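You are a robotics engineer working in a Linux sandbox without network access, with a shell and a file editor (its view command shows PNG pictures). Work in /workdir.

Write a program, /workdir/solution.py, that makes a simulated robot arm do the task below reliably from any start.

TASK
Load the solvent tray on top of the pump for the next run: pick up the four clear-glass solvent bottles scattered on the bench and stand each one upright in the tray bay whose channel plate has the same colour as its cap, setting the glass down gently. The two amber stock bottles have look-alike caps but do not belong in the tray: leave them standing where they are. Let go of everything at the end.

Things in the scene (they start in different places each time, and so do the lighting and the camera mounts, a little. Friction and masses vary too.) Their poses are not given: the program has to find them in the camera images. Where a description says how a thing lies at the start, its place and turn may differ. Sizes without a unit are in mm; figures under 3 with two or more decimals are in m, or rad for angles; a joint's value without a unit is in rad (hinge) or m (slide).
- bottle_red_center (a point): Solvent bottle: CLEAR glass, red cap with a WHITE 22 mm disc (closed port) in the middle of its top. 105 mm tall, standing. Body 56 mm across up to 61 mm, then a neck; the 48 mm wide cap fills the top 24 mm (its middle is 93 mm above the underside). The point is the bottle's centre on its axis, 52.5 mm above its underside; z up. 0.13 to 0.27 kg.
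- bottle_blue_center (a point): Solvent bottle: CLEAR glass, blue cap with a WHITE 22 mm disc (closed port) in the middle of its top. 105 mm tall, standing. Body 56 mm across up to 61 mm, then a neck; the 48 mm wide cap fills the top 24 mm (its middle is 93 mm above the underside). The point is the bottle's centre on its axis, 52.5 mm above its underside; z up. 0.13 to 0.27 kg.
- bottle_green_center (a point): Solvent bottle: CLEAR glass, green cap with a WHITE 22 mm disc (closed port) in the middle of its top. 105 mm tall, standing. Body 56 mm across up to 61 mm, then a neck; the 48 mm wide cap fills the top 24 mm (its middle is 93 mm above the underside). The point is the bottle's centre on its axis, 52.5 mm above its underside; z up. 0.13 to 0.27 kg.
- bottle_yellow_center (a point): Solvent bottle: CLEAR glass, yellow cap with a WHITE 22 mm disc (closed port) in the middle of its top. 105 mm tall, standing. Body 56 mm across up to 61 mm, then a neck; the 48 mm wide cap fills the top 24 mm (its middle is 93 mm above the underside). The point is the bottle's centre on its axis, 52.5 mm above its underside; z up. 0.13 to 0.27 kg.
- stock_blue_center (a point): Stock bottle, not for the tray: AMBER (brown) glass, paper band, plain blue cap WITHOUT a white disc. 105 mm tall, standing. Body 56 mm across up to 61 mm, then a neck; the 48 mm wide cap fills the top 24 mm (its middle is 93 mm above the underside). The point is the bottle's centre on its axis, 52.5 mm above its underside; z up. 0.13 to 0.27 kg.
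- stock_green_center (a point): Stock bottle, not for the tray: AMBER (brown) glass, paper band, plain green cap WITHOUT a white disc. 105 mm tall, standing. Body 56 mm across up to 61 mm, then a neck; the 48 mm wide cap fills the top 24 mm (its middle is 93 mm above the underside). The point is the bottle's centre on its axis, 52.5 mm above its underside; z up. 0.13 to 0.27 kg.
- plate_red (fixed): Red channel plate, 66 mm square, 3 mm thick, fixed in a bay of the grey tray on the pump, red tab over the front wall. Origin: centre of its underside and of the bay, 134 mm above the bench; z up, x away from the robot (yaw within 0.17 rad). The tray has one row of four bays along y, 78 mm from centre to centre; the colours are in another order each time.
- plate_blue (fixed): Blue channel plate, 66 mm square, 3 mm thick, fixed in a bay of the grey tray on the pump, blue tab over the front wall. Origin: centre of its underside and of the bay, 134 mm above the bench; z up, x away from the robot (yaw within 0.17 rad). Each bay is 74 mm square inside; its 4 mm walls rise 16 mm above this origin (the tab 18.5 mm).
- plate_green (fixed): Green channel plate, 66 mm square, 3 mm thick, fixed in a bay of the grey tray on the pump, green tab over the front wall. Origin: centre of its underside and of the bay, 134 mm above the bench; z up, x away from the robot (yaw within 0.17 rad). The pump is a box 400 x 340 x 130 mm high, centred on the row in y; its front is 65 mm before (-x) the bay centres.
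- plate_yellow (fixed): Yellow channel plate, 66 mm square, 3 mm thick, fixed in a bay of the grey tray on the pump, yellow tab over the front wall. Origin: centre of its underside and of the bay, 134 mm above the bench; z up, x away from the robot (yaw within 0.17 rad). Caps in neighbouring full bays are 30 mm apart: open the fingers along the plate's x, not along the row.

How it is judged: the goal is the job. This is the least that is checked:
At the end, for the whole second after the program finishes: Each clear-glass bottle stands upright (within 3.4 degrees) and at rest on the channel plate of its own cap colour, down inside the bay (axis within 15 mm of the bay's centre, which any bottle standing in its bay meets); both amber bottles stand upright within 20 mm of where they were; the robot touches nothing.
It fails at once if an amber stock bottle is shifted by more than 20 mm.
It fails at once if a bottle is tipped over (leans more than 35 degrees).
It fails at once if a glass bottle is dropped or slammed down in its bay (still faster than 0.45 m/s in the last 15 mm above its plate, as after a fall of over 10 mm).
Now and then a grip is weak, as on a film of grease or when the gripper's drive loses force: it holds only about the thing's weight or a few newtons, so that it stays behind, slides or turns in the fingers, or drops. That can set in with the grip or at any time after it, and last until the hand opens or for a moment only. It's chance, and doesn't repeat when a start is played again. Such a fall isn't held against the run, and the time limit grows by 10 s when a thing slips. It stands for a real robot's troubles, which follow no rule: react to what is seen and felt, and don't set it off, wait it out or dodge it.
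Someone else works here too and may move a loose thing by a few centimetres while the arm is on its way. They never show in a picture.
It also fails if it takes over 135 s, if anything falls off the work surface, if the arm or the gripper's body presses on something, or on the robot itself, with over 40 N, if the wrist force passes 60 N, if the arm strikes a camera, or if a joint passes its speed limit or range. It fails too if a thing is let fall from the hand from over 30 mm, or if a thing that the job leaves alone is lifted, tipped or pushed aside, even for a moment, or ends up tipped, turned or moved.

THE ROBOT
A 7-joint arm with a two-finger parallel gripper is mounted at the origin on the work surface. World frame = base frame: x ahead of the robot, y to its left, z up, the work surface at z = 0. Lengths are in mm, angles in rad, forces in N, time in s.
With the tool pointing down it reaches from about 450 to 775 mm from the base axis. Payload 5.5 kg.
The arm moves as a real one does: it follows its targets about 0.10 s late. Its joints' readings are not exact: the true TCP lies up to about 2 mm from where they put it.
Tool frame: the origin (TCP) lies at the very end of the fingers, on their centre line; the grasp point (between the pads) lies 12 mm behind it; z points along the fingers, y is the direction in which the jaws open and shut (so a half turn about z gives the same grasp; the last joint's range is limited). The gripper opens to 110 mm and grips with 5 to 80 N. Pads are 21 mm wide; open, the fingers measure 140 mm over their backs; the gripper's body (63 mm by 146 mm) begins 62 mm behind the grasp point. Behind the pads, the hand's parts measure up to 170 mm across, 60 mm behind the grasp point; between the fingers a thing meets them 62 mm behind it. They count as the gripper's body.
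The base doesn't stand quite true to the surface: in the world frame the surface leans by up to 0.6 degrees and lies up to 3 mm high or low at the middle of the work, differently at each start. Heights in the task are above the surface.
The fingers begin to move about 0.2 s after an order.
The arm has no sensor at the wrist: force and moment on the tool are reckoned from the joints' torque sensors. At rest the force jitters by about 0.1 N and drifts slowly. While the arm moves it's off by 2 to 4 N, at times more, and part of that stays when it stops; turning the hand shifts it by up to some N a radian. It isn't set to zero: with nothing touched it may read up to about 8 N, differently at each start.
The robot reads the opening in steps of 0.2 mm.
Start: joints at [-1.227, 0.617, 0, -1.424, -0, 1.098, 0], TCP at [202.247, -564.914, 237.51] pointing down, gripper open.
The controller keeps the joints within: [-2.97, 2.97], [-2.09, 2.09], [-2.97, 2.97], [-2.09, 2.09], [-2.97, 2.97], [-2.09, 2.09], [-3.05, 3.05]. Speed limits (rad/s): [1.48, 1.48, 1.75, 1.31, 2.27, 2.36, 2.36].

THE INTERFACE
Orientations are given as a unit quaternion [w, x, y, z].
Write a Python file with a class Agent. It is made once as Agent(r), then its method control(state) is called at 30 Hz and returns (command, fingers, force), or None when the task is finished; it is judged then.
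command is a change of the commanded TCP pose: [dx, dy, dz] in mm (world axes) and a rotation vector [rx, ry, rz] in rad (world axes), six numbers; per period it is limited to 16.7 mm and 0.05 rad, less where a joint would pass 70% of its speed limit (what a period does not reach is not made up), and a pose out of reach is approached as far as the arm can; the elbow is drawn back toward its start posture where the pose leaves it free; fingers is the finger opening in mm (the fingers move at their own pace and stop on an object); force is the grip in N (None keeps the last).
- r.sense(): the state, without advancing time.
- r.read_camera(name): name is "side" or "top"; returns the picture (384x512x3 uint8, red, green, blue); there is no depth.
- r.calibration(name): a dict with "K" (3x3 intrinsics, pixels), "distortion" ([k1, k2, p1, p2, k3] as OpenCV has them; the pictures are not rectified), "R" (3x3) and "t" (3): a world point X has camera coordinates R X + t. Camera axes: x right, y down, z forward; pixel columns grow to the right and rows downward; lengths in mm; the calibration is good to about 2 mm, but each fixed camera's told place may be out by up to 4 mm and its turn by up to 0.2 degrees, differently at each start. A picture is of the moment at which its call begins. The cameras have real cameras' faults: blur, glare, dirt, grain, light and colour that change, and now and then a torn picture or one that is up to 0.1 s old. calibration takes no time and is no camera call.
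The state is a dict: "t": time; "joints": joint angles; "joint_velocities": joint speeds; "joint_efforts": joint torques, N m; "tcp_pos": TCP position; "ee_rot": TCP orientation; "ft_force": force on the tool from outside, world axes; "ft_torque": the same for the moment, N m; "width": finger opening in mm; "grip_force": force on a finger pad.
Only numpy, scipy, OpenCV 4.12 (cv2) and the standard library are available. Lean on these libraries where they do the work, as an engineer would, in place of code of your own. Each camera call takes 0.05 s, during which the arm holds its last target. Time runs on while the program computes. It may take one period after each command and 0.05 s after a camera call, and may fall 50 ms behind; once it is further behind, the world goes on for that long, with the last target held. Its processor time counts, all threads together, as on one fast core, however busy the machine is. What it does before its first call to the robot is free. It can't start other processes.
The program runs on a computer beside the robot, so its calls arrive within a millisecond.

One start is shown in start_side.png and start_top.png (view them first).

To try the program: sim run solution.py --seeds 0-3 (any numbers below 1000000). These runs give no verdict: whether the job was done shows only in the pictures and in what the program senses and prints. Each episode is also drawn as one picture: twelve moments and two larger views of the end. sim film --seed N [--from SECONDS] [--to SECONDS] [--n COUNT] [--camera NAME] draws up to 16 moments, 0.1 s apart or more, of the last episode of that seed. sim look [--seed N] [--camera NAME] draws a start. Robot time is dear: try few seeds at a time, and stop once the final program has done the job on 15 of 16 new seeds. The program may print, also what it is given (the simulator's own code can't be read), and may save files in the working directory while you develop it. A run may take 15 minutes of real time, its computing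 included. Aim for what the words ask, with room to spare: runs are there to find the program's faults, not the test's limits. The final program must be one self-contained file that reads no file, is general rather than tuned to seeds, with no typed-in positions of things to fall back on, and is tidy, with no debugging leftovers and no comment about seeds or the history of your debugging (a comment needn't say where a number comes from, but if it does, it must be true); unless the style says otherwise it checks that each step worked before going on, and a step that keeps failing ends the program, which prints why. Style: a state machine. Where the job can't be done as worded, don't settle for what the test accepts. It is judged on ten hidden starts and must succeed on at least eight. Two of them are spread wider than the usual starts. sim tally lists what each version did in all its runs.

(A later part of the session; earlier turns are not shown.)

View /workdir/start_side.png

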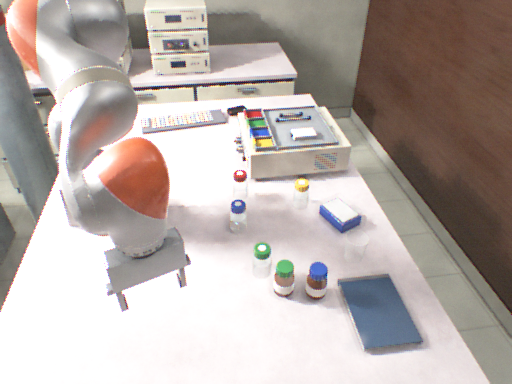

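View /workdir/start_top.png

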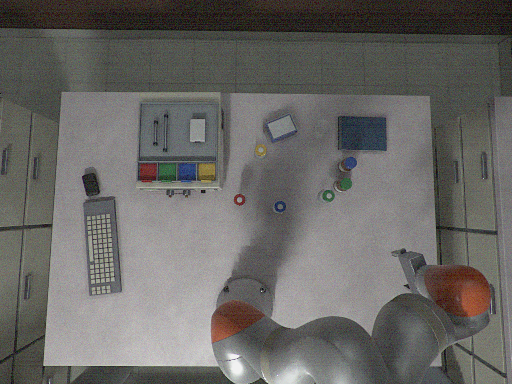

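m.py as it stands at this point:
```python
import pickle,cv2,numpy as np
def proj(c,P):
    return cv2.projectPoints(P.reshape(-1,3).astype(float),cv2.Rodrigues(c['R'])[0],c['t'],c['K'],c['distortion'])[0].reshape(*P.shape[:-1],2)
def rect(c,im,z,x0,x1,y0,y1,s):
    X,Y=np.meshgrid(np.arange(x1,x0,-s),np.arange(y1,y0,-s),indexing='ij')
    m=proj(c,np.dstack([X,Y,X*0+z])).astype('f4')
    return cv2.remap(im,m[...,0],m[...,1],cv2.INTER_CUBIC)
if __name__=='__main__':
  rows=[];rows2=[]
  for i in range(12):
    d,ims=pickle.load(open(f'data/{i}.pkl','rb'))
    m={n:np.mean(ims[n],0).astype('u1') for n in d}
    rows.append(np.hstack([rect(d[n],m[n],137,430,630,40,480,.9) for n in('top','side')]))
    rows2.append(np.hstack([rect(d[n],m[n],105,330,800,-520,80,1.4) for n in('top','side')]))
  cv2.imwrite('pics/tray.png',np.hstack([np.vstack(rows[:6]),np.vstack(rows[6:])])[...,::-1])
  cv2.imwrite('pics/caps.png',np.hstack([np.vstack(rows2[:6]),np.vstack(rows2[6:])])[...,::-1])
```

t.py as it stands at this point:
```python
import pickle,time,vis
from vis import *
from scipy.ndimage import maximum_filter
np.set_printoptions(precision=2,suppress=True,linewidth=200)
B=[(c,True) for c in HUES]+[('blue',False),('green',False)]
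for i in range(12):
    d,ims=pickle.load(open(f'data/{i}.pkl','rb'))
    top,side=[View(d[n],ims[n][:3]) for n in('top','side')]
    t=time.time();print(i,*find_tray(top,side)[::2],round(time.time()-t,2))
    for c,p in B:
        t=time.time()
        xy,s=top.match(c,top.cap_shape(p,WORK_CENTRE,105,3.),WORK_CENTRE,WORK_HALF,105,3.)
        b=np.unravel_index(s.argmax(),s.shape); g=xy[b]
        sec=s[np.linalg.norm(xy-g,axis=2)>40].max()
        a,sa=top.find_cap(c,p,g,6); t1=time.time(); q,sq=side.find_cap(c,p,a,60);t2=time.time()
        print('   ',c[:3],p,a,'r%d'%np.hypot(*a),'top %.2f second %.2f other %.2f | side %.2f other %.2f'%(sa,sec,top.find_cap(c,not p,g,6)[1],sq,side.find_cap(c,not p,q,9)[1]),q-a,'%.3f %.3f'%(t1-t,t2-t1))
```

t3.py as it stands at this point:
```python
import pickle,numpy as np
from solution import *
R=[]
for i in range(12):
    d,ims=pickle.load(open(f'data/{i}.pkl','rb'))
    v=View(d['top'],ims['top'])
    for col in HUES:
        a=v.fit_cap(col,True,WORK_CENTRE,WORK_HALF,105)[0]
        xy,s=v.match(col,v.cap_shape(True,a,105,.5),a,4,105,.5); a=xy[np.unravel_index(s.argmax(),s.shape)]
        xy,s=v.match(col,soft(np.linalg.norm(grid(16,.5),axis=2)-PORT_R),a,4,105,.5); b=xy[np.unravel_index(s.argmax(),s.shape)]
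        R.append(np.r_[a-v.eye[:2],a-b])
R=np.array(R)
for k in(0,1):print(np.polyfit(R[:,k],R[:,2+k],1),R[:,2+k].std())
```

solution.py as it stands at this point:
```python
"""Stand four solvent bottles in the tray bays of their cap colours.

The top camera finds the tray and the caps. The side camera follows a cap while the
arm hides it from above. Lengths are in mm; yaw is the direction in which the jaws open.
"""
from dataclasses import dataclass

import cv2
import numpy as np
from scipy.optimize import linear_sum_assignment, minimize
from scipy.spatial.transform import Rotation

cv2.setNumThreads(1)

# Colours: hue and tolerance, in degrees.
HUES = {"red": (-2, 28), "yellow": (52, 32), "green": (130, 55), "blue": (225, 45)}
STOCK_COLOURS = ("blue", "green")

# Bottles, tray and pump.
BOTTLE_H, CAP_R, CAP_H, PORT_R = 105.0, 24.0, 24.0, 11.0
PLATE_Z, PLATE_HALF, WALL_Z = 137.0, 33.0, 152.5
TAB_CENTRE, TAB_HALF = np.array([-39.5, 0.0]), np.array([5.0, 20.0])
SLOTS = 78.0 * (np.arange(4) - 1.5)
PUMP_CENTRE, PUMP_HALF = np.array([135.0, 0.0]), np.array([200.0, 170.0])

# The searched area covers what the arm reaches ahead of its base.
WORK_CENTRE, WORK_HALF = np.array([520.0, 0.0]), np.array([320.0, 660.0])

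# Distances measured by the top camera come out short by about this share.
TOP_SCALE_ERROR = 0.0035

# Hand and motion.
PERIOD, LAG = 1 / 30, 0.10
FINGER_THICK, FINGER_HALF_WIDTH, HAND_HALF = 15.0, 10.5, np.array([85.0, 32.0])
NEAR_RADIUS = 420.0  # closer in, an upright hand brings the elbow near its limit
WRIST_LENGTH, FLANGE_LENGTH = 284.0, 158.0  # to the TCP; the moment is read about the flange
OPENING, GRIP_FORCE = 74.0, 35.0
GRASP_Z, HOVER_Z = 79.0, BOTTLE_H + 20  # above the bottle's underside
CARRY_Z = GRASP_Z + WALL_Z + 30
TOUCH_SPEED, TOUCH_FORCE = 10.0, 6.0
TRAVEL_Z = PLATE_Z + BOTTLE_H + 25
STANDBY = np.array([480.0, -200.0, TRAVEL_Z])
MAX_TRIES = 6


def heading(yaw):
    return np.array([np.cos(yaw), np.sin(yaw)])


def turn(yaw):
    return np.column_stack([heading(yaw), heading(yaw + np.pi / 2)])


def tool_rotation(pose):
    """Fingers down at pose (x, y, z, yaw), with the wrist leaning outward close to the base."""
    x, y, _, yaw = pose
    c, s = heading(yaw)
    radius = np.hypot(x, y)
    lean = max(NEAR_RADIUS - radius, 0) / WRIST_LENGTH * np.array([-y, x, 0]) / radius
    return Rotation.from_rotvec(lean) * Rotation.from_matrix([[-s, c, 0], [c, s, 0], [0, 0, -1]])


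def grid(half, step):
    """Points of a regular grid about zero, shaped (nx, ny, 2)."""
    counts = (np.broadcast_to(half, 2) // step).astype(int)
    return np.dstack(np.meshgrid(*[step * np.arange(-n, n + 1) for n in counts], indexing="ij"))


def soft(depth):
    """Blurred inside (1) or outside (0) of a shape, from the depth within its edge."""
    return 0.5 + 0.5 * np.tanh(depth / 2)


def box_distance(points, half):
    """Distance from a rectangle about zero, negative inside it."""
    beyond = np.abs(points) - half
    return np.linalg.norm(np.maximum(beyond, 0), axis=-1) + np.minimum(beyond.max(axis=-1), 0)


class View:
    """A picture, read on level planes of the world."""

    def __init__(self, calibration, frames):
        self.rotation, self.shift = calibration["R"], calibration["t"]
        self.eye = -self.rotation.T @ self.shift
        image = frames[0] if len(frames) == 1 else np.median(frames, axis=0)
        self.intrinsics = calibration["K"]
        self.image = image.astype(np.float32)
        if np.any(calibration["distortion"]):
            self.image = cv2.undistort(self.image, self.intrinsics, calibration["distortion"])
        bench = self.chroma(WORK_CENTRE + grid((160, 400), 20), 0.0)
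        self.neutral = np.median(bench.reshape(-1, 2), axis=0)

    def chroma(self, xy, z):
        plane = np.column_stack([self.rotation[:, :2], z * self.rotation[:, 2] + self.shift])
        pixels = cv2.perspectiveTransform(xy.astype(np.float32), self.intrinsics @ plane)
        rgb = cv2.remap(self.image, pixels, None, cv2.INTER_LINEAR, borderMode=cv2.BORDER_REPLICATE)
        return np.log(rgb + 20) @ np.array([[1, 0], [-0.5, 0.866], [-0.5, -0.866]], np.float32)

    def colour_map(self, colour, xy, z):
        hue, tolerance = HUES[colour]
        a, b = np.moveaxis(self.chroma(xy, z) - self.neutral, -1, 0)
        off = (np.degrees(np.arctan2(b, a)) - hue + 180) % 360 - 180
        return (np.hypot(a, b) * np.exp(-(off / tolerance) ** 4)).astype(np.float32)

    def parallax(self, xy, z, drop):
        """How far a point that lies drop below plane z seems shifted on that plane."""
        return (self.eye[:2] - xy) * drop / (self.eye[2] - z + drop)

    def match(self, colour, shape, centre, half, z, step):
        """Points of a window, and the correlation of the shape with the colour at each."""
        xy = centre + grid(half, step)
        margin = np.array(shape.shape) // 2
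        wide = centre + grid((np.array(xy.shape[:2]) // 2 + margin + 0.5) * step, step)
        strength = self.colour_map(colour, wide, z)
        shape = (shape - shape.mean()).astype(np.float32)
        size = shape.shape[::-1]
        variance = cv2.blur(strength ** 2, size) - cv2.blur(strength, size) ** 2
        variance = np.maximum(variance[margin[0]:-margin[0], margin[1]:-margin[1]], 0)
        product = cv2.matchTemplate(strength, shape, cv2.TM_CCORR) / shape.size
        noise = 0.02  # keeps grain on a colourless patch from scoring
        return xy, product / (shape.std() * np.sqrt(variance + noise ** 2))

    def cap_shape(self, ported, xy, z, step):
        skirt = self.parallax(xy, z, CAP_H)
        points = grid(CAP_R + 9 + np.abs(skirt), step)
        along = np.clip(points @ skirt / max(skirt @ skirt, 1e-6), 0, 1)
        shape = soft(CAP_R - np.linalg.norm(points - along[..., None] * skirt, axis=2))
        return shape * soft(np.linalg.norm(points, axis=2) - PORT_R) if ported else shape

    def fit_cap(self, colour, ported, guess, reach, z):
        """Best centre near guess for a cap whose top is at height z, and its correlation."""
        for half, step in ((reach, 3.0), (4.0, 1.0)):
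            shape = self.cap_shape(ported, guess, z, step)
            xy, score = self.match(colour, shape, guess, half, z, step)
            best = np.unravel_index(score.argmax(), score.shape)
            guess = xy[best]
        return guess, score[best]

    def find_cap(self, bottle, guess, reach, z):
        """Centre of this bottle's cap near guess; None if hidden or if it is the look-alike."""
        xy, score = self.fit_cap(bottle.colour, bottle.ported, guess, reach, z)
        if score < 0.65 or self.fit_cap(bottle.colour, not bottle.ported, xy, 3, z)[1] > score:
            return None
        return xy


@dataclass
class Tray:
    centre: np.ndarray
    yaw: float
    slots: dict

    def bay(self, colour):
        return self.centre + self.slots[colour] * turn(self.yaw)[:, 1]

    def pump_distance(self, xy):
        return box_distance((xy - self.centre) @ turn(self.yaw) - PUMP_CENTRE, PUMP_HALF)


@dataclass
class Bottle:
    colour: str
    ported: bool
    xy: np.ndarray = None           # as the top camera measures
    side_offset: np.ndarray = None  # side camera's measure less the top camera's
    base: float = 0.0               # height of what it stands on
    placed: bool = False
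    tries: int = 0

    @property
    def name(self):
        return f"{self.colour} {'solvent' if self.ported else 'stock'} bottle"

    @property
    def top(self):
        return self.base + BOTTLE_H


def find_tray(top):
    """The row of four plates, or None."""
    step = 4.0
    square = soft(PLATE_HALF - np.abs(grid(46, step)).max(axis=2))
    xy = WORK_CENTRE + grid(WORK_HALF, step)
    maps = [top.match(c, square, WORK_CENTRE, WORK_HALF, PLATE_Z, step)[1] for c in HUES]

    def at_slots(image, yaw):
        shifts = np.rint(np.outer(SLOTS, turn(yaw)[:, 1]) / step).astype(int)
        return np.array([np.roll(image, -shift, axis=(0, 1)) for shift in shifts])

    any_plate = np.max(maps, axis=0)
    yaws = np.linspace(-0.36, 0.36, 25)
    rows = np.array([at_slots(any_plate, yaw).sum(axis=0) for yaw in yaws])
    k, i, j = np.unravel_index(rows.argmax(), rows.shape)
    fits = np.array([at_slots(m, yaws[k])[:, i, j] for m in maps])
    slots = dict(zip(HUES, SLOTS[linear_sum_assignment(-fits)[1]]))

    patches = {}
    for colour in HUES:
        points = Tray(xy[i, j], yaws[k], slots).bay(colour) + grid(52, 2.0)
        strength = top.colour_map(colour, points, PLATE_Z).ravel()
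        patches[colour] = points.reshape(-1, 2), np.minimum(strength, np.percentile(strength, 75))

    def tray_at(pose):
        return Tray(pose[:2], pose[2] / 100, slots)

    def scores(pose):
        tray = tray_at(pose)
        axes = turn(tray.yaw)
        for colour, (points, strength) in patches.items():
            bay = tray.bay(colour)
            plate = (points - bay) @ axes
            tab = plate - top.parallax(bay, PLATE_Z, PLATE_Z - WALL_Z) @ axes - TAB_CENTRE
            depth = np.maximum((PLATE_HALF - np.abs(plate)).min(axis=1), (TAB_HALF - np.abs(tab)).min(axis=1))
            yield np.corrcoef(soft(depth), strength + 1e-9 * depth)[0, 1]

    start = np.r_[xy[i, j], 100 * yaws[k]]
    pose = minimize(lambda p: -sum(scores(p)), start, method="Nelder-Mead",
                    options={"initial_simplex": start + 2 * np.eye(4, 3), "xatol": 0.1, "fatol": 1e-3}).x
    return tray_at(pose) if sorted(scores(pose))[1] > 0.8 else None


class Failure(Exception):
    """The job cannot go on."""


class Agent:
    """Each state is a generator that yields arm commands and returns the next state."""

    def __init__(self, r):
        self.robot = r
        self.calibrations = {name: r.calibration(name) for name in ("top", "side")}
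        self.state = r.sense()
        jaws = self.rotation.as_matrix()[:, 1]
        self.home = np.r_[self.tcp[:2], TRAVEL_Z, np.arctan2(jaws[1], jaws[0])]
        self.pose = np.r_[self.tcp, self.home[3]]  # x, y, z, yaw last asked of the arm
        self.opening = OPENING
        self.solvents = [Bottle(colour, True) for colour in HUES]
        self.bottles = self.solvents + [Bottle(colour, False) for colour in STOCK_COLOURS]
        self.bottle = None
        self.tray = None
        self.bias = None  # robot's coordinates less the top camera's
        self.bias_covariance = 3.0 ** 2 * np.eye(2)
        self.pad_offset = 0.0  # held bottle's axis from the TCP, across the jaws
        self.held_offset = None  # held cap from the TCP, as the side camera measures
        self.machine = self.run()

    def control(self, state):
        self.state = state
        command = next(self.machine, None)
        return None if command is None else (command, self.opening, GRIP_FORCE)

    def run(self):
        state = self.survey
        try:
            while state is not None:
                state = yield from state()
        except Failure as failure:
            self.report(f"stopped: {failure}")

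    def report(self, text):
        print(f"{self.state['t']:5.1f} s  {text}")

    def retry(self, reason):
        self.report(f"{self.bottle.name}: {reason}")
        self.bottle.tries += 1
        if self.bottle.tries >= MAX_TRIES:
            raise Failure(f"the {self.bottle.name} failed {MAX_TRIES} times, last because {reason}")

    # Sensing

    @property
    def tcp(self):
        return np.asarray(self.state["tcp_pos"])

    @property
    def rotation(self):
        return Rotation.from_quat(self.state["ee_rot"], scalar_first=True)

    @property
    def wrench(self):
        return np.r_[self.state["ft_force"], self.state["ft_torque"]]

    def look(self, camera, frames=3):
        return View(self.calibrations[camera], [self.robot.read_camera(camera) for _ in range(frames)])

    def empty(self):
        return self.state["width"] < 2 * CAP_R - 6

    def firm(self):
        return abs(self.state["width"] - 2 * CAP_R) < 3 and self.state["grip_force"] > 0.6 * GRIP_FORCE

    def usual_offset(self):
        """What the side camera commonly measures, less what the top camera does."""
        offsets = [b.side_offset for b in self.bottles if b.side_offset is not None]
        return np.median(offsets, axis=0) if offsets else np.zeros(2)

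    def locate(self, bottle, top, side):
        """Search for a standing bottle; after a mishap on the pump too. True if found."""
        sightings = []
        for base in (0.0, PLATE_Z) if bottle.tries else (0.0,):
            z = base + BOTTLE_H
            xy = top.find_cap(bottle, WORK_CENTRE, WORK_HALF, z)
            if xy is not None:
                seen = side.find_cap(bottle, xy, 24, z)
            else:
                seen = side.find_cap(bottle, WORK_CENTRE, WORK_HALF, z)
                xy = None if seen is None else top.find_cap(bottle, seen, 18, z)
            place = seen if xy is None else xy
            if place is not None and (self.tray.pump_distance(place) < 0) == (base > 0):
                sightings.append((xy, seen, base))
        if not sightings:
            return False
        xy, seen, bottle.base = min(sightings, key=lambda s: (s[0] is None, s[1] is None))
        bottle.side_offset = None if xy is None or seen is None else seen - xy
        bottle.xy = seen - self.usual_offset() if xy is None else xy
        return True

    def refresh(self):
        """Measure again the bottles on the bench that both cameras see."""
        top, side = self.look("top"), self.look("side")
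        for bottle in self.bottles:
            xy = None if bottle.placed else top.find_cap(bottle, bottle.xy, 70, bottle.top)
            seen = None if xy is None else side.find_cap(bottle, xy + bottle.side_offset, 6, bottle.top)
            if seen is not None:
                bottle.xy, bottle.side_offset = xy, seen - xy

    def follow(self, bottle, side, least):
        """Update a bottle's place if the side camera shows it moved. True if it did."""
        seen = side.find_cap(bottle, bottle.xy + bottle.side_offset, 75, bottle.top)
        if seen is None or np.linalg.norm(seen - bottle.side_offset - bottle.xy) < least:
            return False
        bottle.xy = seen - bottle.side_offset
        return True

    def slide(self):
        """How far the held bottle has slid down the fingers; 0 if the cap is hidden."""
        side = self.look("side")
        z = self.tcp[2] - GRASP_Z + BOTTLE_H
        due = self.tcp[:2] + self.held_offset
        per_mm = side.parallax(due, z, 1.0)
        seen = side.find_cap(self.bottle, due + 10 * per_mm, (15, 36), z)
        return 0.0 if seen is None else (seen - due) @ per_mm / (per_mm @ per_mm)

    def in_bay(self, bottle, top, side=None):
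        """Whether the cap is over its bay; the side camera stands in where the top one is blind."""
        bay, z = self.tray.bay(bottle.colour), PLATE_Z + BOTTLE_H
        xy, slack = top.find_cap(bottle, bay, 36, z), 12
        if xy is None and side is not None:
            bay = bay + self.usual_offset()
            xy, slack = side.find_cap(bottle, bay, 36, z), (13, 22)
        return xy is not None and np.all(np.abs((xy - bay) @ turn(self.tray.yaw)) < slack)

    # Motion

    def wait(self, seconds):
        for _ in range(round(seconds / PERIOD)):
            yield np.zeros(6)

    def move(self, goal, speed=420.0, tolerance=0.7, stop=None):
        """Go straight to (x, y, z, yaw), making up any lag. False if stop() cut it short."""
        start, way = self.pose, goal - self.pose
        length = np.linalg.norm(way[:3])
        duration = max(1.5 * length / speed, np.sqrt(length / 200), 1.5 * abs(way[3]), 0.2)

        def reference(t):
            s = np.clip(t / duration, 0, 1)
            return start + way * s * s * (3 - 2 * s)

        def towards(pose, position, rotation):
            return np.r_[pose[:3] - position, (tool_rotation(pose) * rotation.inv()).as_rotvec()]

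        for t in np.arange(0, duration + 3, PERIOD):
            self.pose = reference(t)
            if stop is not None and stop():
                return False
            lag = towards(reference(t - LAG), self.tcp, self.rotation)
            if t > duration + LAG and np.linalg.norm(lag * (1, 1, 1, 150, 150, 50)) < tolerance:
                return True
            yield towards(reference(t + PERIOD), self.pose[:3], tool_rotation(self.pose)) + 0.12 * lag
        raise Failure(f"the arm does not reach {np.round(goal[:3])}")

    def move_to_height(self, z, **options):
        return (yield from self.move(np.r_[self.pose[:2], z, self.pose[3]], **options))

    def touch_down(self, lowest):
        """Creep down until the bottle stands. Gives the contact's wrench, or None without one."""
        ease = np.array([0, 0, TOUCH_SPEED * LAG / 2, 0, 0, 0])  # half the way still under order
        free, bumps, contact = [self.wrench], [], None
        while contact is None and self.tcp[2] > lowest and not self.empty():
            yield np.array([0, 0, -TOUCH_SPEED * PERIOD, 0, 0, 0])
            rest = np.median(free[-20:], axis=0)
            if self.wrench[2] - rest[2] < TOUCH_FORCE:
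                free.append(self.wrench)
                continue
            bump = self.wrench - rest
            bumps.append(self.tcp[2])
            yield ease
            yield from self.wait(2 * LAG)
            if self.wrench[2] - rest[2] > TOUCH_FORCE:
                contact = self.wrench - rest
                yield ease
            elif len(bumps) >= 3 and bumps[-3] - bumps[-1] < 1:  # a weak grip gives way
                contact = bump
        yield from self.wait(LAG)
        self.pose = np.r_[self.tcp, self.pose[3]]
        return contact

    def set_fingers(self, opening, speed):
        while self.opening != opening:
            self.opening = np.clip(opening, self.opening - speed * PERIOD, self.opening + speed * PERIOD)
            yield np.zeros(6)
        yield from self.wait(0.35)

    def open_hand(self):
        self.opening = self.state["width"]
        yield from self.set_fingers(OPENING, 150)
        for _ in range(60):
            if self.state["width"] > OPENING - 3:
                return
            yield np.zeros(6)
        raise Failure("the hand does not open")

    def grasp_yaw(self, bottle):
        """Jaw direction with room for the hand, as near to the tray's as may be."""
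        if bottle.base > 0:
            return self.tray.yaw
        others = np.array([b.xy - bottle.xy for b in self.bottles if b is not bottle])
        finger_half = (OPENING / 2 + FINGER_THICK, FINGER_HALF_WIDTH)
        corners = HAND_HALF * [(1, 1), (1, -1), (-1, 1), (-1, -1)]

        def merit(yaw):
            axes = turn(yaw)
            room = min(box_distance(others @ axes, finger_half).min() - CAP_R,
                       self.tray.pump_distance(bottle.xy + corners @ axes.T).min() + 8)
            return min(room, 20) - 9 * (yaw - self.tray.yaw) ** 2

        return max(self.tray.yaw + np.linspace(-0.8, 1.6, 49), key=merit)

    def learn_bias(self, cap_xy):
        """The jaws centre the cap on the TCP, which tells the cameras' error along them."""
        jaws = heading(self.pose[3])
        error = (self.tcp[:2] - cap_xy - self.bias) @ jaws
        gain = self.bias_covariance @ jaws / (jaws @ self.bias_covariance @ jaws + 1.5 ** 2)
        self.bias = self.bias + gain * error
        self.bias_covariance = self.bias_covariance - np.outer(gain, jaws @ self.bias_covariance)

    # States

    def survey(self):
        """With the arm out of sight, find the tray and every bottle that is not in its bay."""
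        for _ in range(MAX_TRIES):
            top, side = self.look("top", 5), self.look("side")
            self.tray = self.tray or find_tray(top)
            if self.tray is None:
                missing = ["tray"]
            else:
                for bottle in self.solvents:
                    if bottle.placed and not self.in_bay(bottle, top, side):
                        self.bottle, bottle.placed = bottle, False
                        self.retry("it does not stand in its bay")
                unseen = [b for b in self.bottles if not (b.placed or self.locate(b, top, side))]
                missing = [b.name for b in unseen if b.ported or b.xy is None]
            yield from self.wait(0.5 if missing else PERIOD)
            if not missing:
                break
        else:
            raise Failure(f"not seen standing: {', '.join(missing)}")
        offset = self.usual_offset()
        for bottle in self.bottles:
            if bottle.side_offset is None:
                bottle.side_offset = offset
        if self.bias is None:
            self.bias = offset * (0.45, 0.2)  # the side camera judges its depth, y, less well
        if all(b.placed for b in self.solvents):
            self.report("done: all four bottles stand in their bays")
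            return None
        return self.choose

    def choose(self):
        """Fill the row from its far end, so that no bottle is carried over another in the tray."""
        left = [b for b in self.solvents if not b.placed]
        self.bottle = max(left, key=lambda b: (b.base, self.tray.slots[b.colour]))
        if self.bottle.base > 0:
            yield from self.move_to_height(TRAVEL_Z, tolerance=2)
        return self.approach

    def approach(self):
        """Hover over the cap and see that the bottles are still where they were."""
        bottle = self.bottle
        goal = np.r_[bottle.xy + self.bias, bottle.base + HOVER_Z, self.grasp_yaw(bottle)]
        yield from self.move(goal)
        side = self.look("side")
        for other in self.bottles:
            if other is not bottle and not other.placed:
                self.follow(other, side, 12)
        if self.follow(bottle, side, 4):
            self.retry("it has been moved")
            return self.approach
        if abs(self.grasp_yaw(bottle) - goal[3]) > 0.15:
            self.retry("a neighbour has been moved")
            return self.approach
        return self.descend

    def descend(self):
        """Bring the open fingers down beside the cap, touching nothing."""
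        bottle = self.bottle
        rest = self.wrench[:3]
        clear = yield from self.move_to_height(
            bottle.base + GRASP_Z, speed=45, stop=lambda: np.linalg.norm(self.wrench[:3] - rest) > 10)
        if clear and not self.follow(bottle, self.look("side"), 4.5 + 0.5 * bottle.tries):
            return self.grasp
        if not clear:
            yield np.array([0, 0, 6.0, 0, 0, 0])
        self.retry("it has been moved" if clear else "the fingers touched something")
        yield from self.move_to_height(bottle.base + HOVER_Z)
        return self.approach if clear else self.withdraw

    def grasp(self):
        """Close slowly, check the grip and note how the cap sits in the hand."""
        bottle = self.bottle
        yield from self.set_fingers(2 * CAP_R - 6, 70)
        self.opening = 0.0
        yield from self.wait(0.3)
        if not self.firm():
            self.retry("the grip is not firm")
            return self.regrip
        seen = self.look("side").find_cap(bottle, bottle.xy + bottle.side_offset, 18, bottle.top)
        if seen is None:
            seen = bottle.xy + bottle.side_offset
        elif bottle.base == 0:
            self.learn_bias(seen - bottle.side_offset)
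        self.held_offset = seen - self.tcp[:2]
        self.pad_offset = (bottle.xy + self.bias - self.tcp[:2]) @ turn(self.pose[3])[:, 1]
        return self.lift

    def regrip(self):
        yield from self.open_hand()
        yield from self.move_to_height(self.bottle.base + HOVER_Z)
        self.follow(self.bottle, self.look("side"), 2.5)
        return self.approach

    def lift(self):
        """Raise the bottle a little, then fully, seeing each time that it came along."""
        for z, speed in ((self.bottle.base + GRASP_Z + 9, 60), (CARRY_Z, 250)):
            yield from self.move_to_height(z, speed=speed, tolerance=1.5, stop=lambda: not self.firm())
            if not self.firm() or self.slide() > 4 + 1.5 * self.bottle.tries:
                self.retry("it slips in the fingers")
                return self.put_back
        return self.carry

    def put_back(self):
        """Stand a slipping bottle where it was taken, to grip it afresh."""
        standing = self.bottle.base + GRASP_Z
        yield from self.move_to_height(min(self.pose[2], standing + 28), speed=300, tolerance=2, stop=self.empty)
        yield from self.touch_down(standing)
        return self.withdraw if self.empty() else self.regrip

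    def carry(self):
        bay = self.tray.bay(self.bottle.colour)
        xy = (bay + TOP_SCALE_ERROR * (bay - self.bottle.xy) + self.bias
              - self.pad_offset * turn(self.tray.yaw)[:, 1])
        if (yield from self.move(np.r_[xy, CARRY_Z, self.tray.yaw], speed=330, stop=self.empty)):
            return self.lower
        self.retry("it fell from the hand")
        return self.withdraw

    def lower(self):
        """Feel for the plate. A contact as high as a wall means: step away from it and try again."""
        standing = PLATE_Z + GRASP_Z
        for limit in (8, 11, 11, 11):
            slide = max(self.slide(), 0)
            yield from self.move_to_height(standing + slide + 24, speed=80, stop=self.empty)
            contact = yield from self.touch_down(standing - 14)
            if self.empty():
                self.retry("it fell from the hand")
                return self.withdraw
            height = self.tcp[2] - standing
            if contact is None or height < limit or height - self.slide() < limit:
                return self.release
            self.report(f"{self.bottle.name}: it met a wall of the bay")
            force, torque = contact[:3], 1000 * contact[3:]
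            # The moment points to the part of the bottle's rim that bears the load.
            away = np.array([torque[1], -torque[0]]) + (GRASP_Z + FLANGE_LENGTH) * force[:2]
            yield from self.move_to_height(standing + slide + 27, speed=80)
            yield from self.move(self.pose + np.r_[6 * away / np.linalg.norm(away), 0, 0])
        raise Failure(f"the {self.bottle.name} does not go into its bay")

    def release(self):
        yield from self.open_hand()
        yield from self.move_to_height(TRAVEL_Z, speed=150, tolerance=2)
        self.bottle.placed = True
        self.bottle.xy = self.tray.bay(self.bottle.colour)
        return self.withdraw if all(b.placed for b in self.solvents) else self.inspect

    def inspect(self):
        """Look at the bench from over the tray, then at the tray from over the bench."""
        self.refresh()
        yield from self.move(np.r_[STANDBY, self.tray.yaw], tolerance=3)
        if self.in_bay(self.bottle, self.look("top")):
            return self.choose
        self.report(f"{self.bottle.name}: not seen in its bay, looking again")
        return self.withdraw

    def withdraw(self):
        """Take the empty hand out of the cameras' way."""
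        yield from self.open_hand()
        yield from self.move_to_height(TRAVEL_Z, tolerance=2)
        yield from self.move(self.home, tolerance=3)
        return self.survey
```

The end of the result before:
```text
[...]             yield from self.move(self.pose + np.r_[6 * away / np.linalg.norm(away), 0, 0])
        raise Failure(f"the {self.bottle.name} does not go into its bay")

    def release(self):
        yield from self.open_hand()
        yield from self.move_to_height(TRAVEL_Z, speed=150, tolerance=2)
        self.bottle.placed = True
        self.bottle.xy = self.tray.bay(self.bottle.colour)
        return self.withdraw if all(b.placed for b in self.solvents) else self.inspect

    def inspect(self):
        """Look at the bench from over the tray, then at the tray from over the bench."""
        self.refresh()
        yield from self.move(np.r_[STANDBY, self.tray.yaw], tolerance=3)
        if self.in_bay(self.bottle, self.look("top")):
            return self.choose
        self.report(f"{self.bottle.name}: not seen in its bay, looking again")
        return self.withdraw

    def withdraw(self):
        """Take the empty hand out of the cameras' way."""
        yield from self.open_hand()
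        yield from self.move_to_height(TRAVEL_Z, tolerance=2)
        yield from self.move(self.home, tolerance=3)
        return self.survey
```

```bash
cd /workdir; python3 - <<'E'
s=open('solution.py').read()
def rep(a,b):
    global s
    assert s.count(a)==1,a
    s=s.replace(a,b)
a=s.index('    def fit_cap');b=s.index('@dataclass')
s=s[:a]+'''    def find_cap(self, bottle, guess, reach, z):
        """Centre of this bottle's cap top at height z near guess, or None. Look-alikes are passed over."""
        for half, step in ((reach, 3.0), (4.0, 1.0)):
            (xy, score), (_, rival) = (
                self.match(bottle.colour, self.cap_shape(ported, guess, z, step), guess, half, z, step)
                for ported in (bottle.ported, not bottle.ported))
            score[maximum_filter(rival, 11) > maximum_filter(score, 11)] = 0
            best = np.unravel_index(score.argmax(), score.shape)
            guess = xy[best]
        return guess if score[best] > 0.65 else None


'''+s[b:]
rep("from scipy.optimize","from scipy.ndimage import maximum_filter\nfrom scipy.optimize")
rep("            yield np.corrcoef(soft(depth), strength + 1e-9 * depth)[0, 1]\n","""            shape = soft(depth)
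            yield np.cov(shape, strength)[0, 1] / (shape.std() * np.hypot(strength.std(), GRAIN))
""")
rep("        noise = 0.02  # keeps grain on a colourless patch from scoring\n","")
rep("noise ** 2","GRAIN ** 2")
rep('STOCK_COLOURS = ("blue", "green")\n','STOCK_COLOURS = ("blue", "green")\nGRAIN = 0.02  # contrast floor: keeps noise on a colourless patch from matching\n')
rep("        image = frames[0] if len(frames) == 1 else np.median(frames, axis=0)\n","")
rep("image.astype(np.float32)\n","np.median(frames, axis=0).astype(np.float32)  # outvotes a torn or stale frame\n")
rep("    def tray_at(pose):\n","    def tray_at(pose):  # yaw in hundredths, to put it on a scale with the millimetres\n")
open('solution.py','w').write(s)
E
cat > t4.py <<'E'
import pickle,numpy as np
from solution import *
class R:
    def __init__(s,i,fog=None): s.d,s.ims=pickle.load(open(f'data/{i}.pkl','rb'));s.k=0;s.fog=fog
    def calibration(s,n): return s.d[n]
    def read_camera(s,n):
        s.k+=1; im=s.ims[n][s.k%6]
        if s.fog and s.fog[0]==n:
            Y,X=np.mgrid[:384,:512]; w=np.clip(1.1*np.exp(-((X-s.fog[1][0])**2+(Y-s.fog[1][1])**2)/(2*16**2)),0,1)[...,None]
            im=(im*(1-w)+w*140).astype('u1')
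        return im
    def sense(s): return dict(t=0,tcp_pos=np.array([202,-565,237.]),ee_rot=np.array([0,.5757,.8176,0]))
def go(i,fog=None):
    r=R(i,fog);a=Agent(r)
    try: list(a.survey())
    except Failure as f: print(i,fog,f); return None
    return a
from m import proj
for i in range(12):
    a=go(i); P=np.array([b.xy for b in a.bottles]); E=[]
    for n,p in [(n,np.r_[a.bottles[k].xy,105]) for n in('top','side') for k in(2,3)]+[('top',np.r_[a.tray.bay('red'),137])]:
        b=go(i,(n,proj(a.calibrations[n],p[None])[0]+(6,4)))
        if b: E.append((round(np.abs(np.array([x.xy for x in b.bottles])-P).max()),round(max(np.abs(b.tray.bay(c)-a.tray.bay(c)).max() for c in HUES))))
    print(i,P[2:].round().tolist(),[round(float(a.grasp_yaw(b)),2) for b in a.solvents],E)
E
python3 t4.py
```

```text
0 ('top', array([154.71323331, 170.24253343])) not seen standing: tray
0 [[445.0, -285.0], [526.0, -68.0], [396.0, -22.0], [495.0, -162.0]] [0.06, 0.06, 0.06, 0.06] [(1, 0), (3, 0), (0, 0), (0, 0)]
1 [[514.0, -306.0], [612.0, -200.0], [527.0, -182.0], [476.0, -34.0]] [0.0, 0.0, 0.0, 0.4] [(1, 0), (1, 0), (0, 0), (0, 0), (0, 0)]
2 [[648.0, -85.0], [565.0, -219.0], [583.0, -401.0], [660.0, -293.0]] [-0.1, -0.1, -0.1, -0.1] [(3, 0), (1, 0), (0, 0), (0, 0), (0, 1)]
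3 ('top', array([196.38429431, 180.4258407 ])) not seen standing: tray
3 [[509.0, -451.0], [471.0, -315.0], [400.0, -221.0], [553.0, -366.0]] [-0.14, -0.14, -0.14, -0.14] [(1, 0), (1, 0), (0, 0), (0, 0)]
4 ('top', array([189.82336289, 181.08324579])) not seen standing: tray
4 [[363.0, -328.0], [441.0, -260.0], [594.0, -126.0], [631.0, -222.0]] [0.04, 0.04, 0.04, 0.04] [(2, 0), (1, 0), (0, 0), (0, 0)]
5 ('top', array([193.07603212, 167.90267333])) not seen standing: tray
5 [[407.0, -462.0], [702.0, 31.0], [453.0, -24.0], [541.0, -364.0]] [0.07, 0.07, 0.07, 0.07] [(5, 0), (7, 0), (0, 0), (0, 0)]
6 ('top', array([174.35581457, 178.83385906])) not seen standing: tray
6 [[697.0, -144.0], [570.0, -342.0], [473.0, -387.0], [606.0, -427.0]] [-0.03, -0.03, -0.03, -0.03] [(4, 0), (1, 0), (0, 0), (0, 0)]
7 ('top', array([200.30771205, 173.58381919])) not seen standing: tray
7 [[368.0, -313.0], [496.0, -79.0], [623.0, -265.0], [610.0, -76.0]] [-0.08, -0.08, -0.08, -0.08] [(0, 0), (6, 0), (0, 0), (0, 0)]
8 ('top', array([154.89368808, 176.63363043])) not seen standing: tray
8 [[495.0, -281.0], [410.0, -268.0], [430.0, -356.0], [630.0, -391.0]] [0.04, 0.04, 0.49, 0.49] [(1, 0), (1, 0), (0, 0), (0, 0)]
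9 ('top', array([169.93263857, 178.63030758])) not seen standing: tray
9 [[603.0, -19.0], [438.0, -41.0], [597.0, -208.0], [452.0, -403.0]] [-0.04, -0.04, -0.04, -0.04] [(2, 0), (0, 0), (0, 0), (0, 0)]
10 ('top', array([196.21345957, 169.06513774])) not seen standing: tray
10 [[369.0, -395.0], [555.0, -369.0], [561.0, -272.0], [413.0, -206.0]] [-0.12, -0.12, -0.12, -0.12] [(5, 0), (5, 0), (0, 0), (0, 0)]
11 ('top', array([196.64377041, 173.78440441])) not seen standing: tray
11 [[522.0, -440.0], [550.0, 31.0], [593.0, -273.0], [624.0, -80.0]] [-0.21, -0.21, -0.01, -0.01] [(2, 0), (1, 0), (0, 0), (0, 0)]
```

```bash
cd /workdir; sed -i 's/if sorted(scores(pose))\[1\] > 0.8 else None/if np.median(list(scores(pose))) > 0.7 else None/' solution.py; python3 t4.py | sed 's/\[\[.*\]\]//'
```

```text
0  [0.06, 0.06, 0.06, 0.06] [(1, 0), (3, 0), (0, 0), (0, 0), (0, 1)]
1  [0.0, 0.0, 0.0, 0.4] [(1, 0), (1, 0), (0, 0), (0, 0), (0, 0)]
2  [-0.1, -0.1, -0.1, -0.1] [(3, 0), (1, 0), (0, 0), (0, 0), (0, 1)]
3  [-0.14, -0.14, -0.14, -0.14] [(1, 0), (1, 0), (0, 0), (0, 0), (0, 0)]
4  [0.04, 0.04, 0.04, 0.04] [(2, 0), (1, 0), (0, 0), (0, 0), (1, 1)]
5  [0.07, 0.07, 0.07, 0.07] [(5, 0), (7, 0), (0, 0), (0, 0), (0, 1)]
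6  [-0.03, -0.03, -0.03, -0.03] [(4, 0), (1, 0), (0, 0), (0, 0), (0, 0)]
7  [-0.08, -0.08, -0.08, -0.08] [(0, 0), (6, 0), (0, 0), (0, 0), (0, 0)]
8  [0.04, 0.04, 0.49, 0.49] [(1, 0), (1, 0), (0, 0), (0, 0), (0, 1)]
9  [-0.04, -0.04, -0.04, -0.04] [(2, 0), (0, 0), (0, 0), (0, 0), (0, 1)]
10  [-0.12, -0.12, -0.12, -0.12] [(5, 0), (5, 0), (0, 0), (0, 0), (0, 0)]
11  [-0.21, -0.21, -0.01, -0.01] [(2, 0), (1, 0), (0, 0), (0, 0), (0, 1)]
```

```bash
cd /workdir; sim run solution.py --seeds 100-107
```

```text
seed 100: ran (67.12 s, 0.23 s of it while the program computed)
  peaks (forces smoothed over 0.04 s; joint_speed as a share of its limit): {'wrist_N': 15.25, 'joint_speed': 0.56}
  printed:
     65.8 s  done: all four bottles stand in their bays
seed 101: ran (67.13 s, 0.24 s of it while the program computed)
  peaks (forces smoothed over 0.04 s; joint_speed as a share of its limit): {'wrist_N': 20.11, 'joint_speed': 0.55}
  printed:
     65.8 s  done: all four bottles stand in their bays
seed 102: ran (68.62 s, 0.28 s of it while the program computed)
  peaks (forces smoothed over 0.04 s; joint_speed as a share of its limit): {'wrist_N': 17.29, 'joint_speed': 0.58}; upsets: ['bottle_red was moved 26 mm at 17.9 s']
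  printed:
     18.6 s  red solvent bottle: it has been moved
     67.3 s  done: all four bottles stand in their bays
seed 103: ran (66.43 s, 0.25 s of it while the program computed)
  peaks (forces smoothed over 0.04 s; joint_speed as a share of its limit): {'wrist_N': 17.55, 'joint_speed': 0.51}; upsets: ['bottle_red was moved 18 mm at 1.7 s']
  printed:
     65.1 s  done: all four bottles stand in their bays
seed 104: ran (72.13 s, 0.32 s of it while the program computed)
  peaks (forces smoothed over 0.04 s; joint_speed as a share of its limit): {'wrist_N': 23.48, 'joint_speed': 0.55}
  printed:
     51.4 s  green solvent bottle: it slips in the fingers
     70.8 s  done: all four bottles stand in their bays
seed 105: ran (81.8 s, 0.25 s of it while the program computed)
  peaks (forces smoothed over 0.04 s; joint_speed as a share of its limit): {'wrist_N': 14.59, 'joint_speed': 0.53}; upsets: ['bottle_red was moved 29 mm at 2.0 s']
  printed:
     37.8 s  green solvent bottle: the grip is not firm
     43.5 s  green solvent bottle: it slips in the fingers
     80.5 s  done: all four bottles stand in their bays
seed 106: ran (73.06 s, 0.29 s of it while the program computed)
  peaks (forces smoothed over 0.04 s; joint_speed as a share of its limit): {'wrist_N': 13.99, 'joint_speed': 0.54}
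  printed:
      5.6 s  red solvent bottle: the grip is not firm
     71.8 s  done: all four bottles stand in their bays
seed 107: ran (67.28 s, 0.33 s of it while the program computed)
  peaks (forces smoothed over 0.04 s; joint_speed as a share of its limit): {'wrist_N': 20.45, 'joint_speed': 0.56}
  printed:
     66.0 s  done: all four bottles stand in their bays
seed 100 drawn, picture: /workdir/pics/film_35_100.png
seed 101 drawn, picture: /workdir/pics/film_35_101.png
seed 102 drawn, picture: /workdir/pics/film_35_102.png
seed 103 drawn, picture: /workdir/pics/film_35_103.png
seed 104 drawn, picture: /workdir/pics/film_35_104.png
seed 105 drawn, picture: /workdir/pics/film_35_105.png
seed 106 drawn, picture: /workdir/pics/film_35_106.png
seed 107 drawn, picture: /workdir/pics/film_35_107.png
8 run
```

```bash
cd /workdir; sim run solution.py --seeds 108-115; python3 - <<'E'
import cv2,glob,numpy as np
T=[]
for s in range(100,116):
    im=cv2.imread(glob.glob(f'pics/film_*_{s}.png')[0])
    a=im[675+90:675+290,130:470]; b=im[675+100:675+400,830:1070]
    t=np.hstack([cv2.resize(a,(510,300),interpolation=cv2.INTER_CUBIC),b]); cv2.putText(t,str(s),(5,290),0,.8,(0,255,255),2);T.append(t)
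for k in(0,1): cv2.imwrite(f'pics/end{k}.png',np.vstack([np.hstack(T[8*k+i:8*k+i+2]) for i in range(0,8,2)]))
E
sim tally solution.py
```

View /workdir/pics/end0.png

View /workdir/pics/end1.png

```text
seed 108: ran (72.0 s, 0.25 s of it while the program computed)
  peaks (forces smoothed over 0.04 s; joint_speed as a share of its limit): {'wrist_N': 14.56, 'joint_speed': 0.5}; upsets: ['bottle_red was moved 27 mm at 1.4 s']
  printed:
      2.1 s  red solvent bottle: it has been moved
      5.8 s  red solvent bottle: the grip is not firm
     70.7 s  done: all four bottles stand in their bays
seed 109: ran (70.07 s, 0.35 s of it while the program computed)
  peaks (forces smoothed over 0.04 s; joint_speed as a share of its limit): {'wrist_N': 16.57, 'joint_speed': 0.67}
  printed:
     68.8 s  done: all four bottles stand in their bays
seed 110: ran (66.84 s, 0.39 s of it while the program computed)
  peaks (forces smoothed over 0.04 s; joint_speed as a share of its limit): {'wrist_N': 12.71, 'joint_speed': 0.65}
  printed:
     65.5 s  done: all four bottles stand in their bays
seed 111: ran (65.71 s, 0.23 s of it while the program computed)
  peaks (forces smoothed over 0.04 s; joint_speed as a share of its limit): {'wrist_N': 16.08, 'joint_speed': 0.51}
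  printed:
     64.4 s  done: all four bottles stand in their bays
seed 112: ran (79.41 s, 0.31 s of it while the program computed)
  peaks (forces smoothed over 0.04 s; joint_speed as a share of its limit): {'wrist_N': 23.16, 'joint_speed': 0.52}
  printed:
      5.9 s  red solvent bottle: the grip is not firm
     27.6 s  yellow solvent bottle: it slips in the fingers
     78.1 s  done: all four bottles stand in their bays
seed 113: ran (66.03 s, 0.24 s of it while the program computed)
  peaks (forces smoothed over 0.04 s; joint_speed as a share of its limit): {'wrist_N': 15.81, 'joint_speed': 0.64}
  printed:
     64.7 s  done: all four bottles stand in their bays
seed 114: ran (67.52 s, 0.27 s of it while the program computed)
  peaks (forces smoothed over 0.04 s; joint_speed as a share of its limit): {'wrist_N': 23.19, 'joint_speed': 0.66}
  printed:
     66.2 s  done: all four bottles stand in their bays
seed 115: ran (67.29 s, 0.24 s of it while the program computed)
  peaks (forces smoothed over 0.04 s; joint_speed as a share of its limit): {'wrist_N': 15.07, 'joint_speed': 0.56}
  printed:
     66.0 s  done: all four bottles stand in their bays
seed 108 drawn, picture: /workdir/pics/film_43_108.png
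seed 109 drawn, picture: /workdir/pics/film_43_109.png
seed 110 drawn, picture: /workdir/pics/film_43_110.png
seed 111 drawn, picture: /workdir/pics/film_43_111.png
seed 112 drawn, picture: /workdir/pics/film_43_112.png
seed 113 drawn, picture: /workdir/pics/film_43_113.png
seed 114 drawn, picture: /workdir/pics/film_43_114.png
seed 115 drawn, picture: /workdir/pics/film_43_115.png
8 run
version 1, probe.py: 1 runs, on seeds 0; peak wrist force 0 N, highest fall 0 mm, largest shift of a thing to be left alone 0 mm
version 2, probe.py: 11 runs, on seeds 1-11; peak wrist force 0 N, highest fall 0 mm, largest shift of a thing to be left alone 0 mm
version 3, dev.py: 1 runs, on seeds 9; peak wrist force 17 N, highest fall 0 mm, largest shift of a thing to be left alone 0 mm
version 4, dev.py: 4 runs, on seeds 0-1,4-5; peak wrist force 36 N, highest fall 0 mm, largest shift of a thing to be left alone 0 mm
version 5, dev.py: 8 runs, on seeds 20-27; peak wrist force 26 N, highest fall 0 mm, largest shift of a thing to be left alone 0 mm
version 6, dev.py: 1 runs, on seeds 7; peak wrist force 11 N, highest fall 0 mm, largest shift of a thing to be left alone 0 mm
version 7, dev.py: 1 runs, on seeds 7; peak wrist force 24 N, highest fall 0 mm, largest shift of a thing to be left alone 0 mm
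version 8, solution.py as it stands: 16 runs, on seeds 100-115; peak wrist force 24 N, highest fall 0 mm, largest shift of a thing to be left alone 0 mm
```

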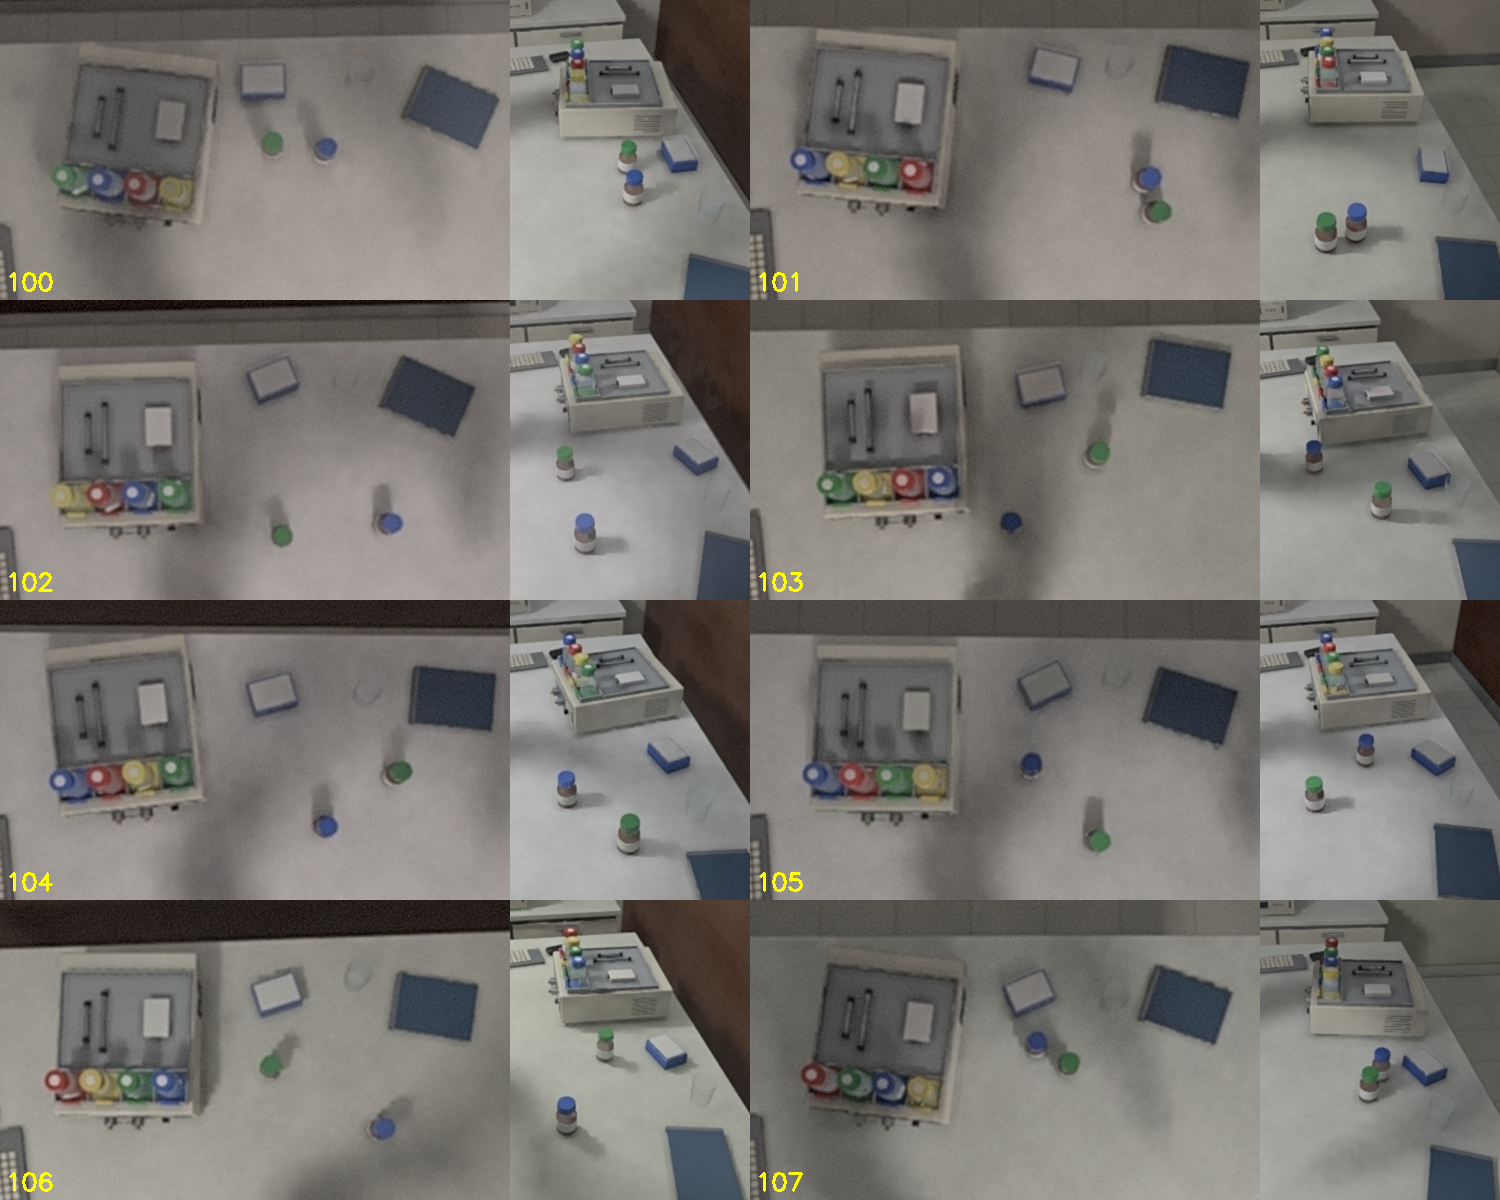

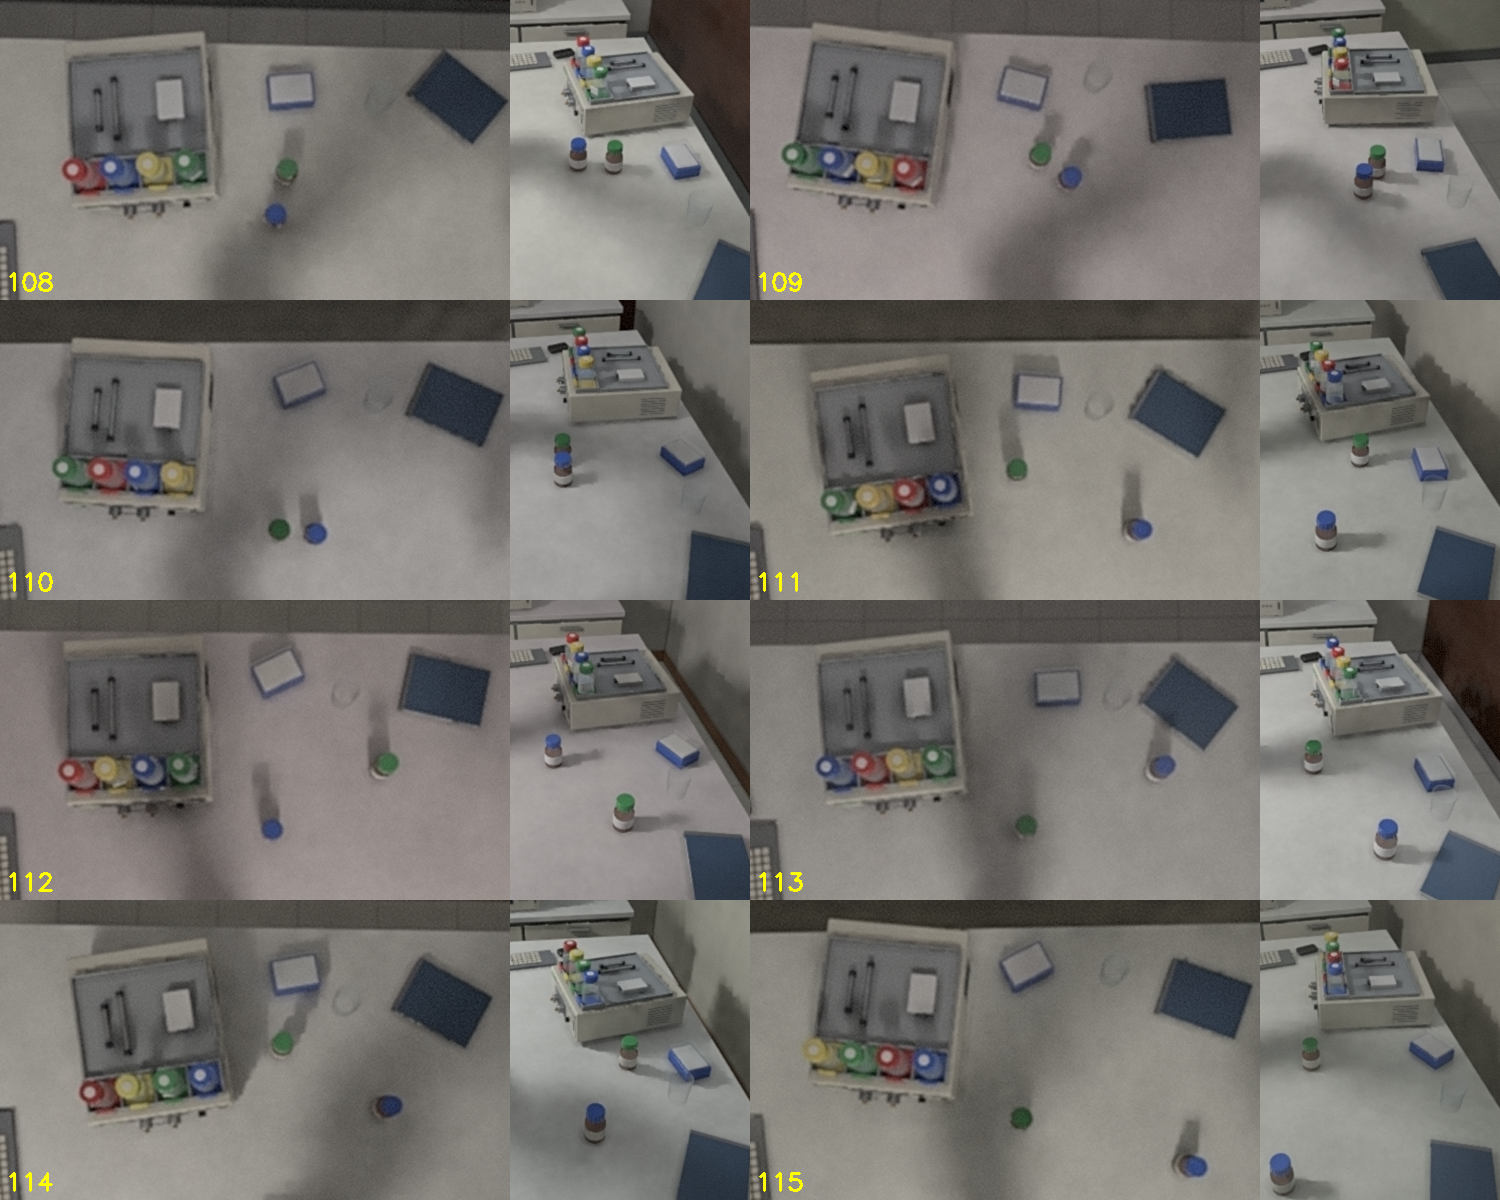

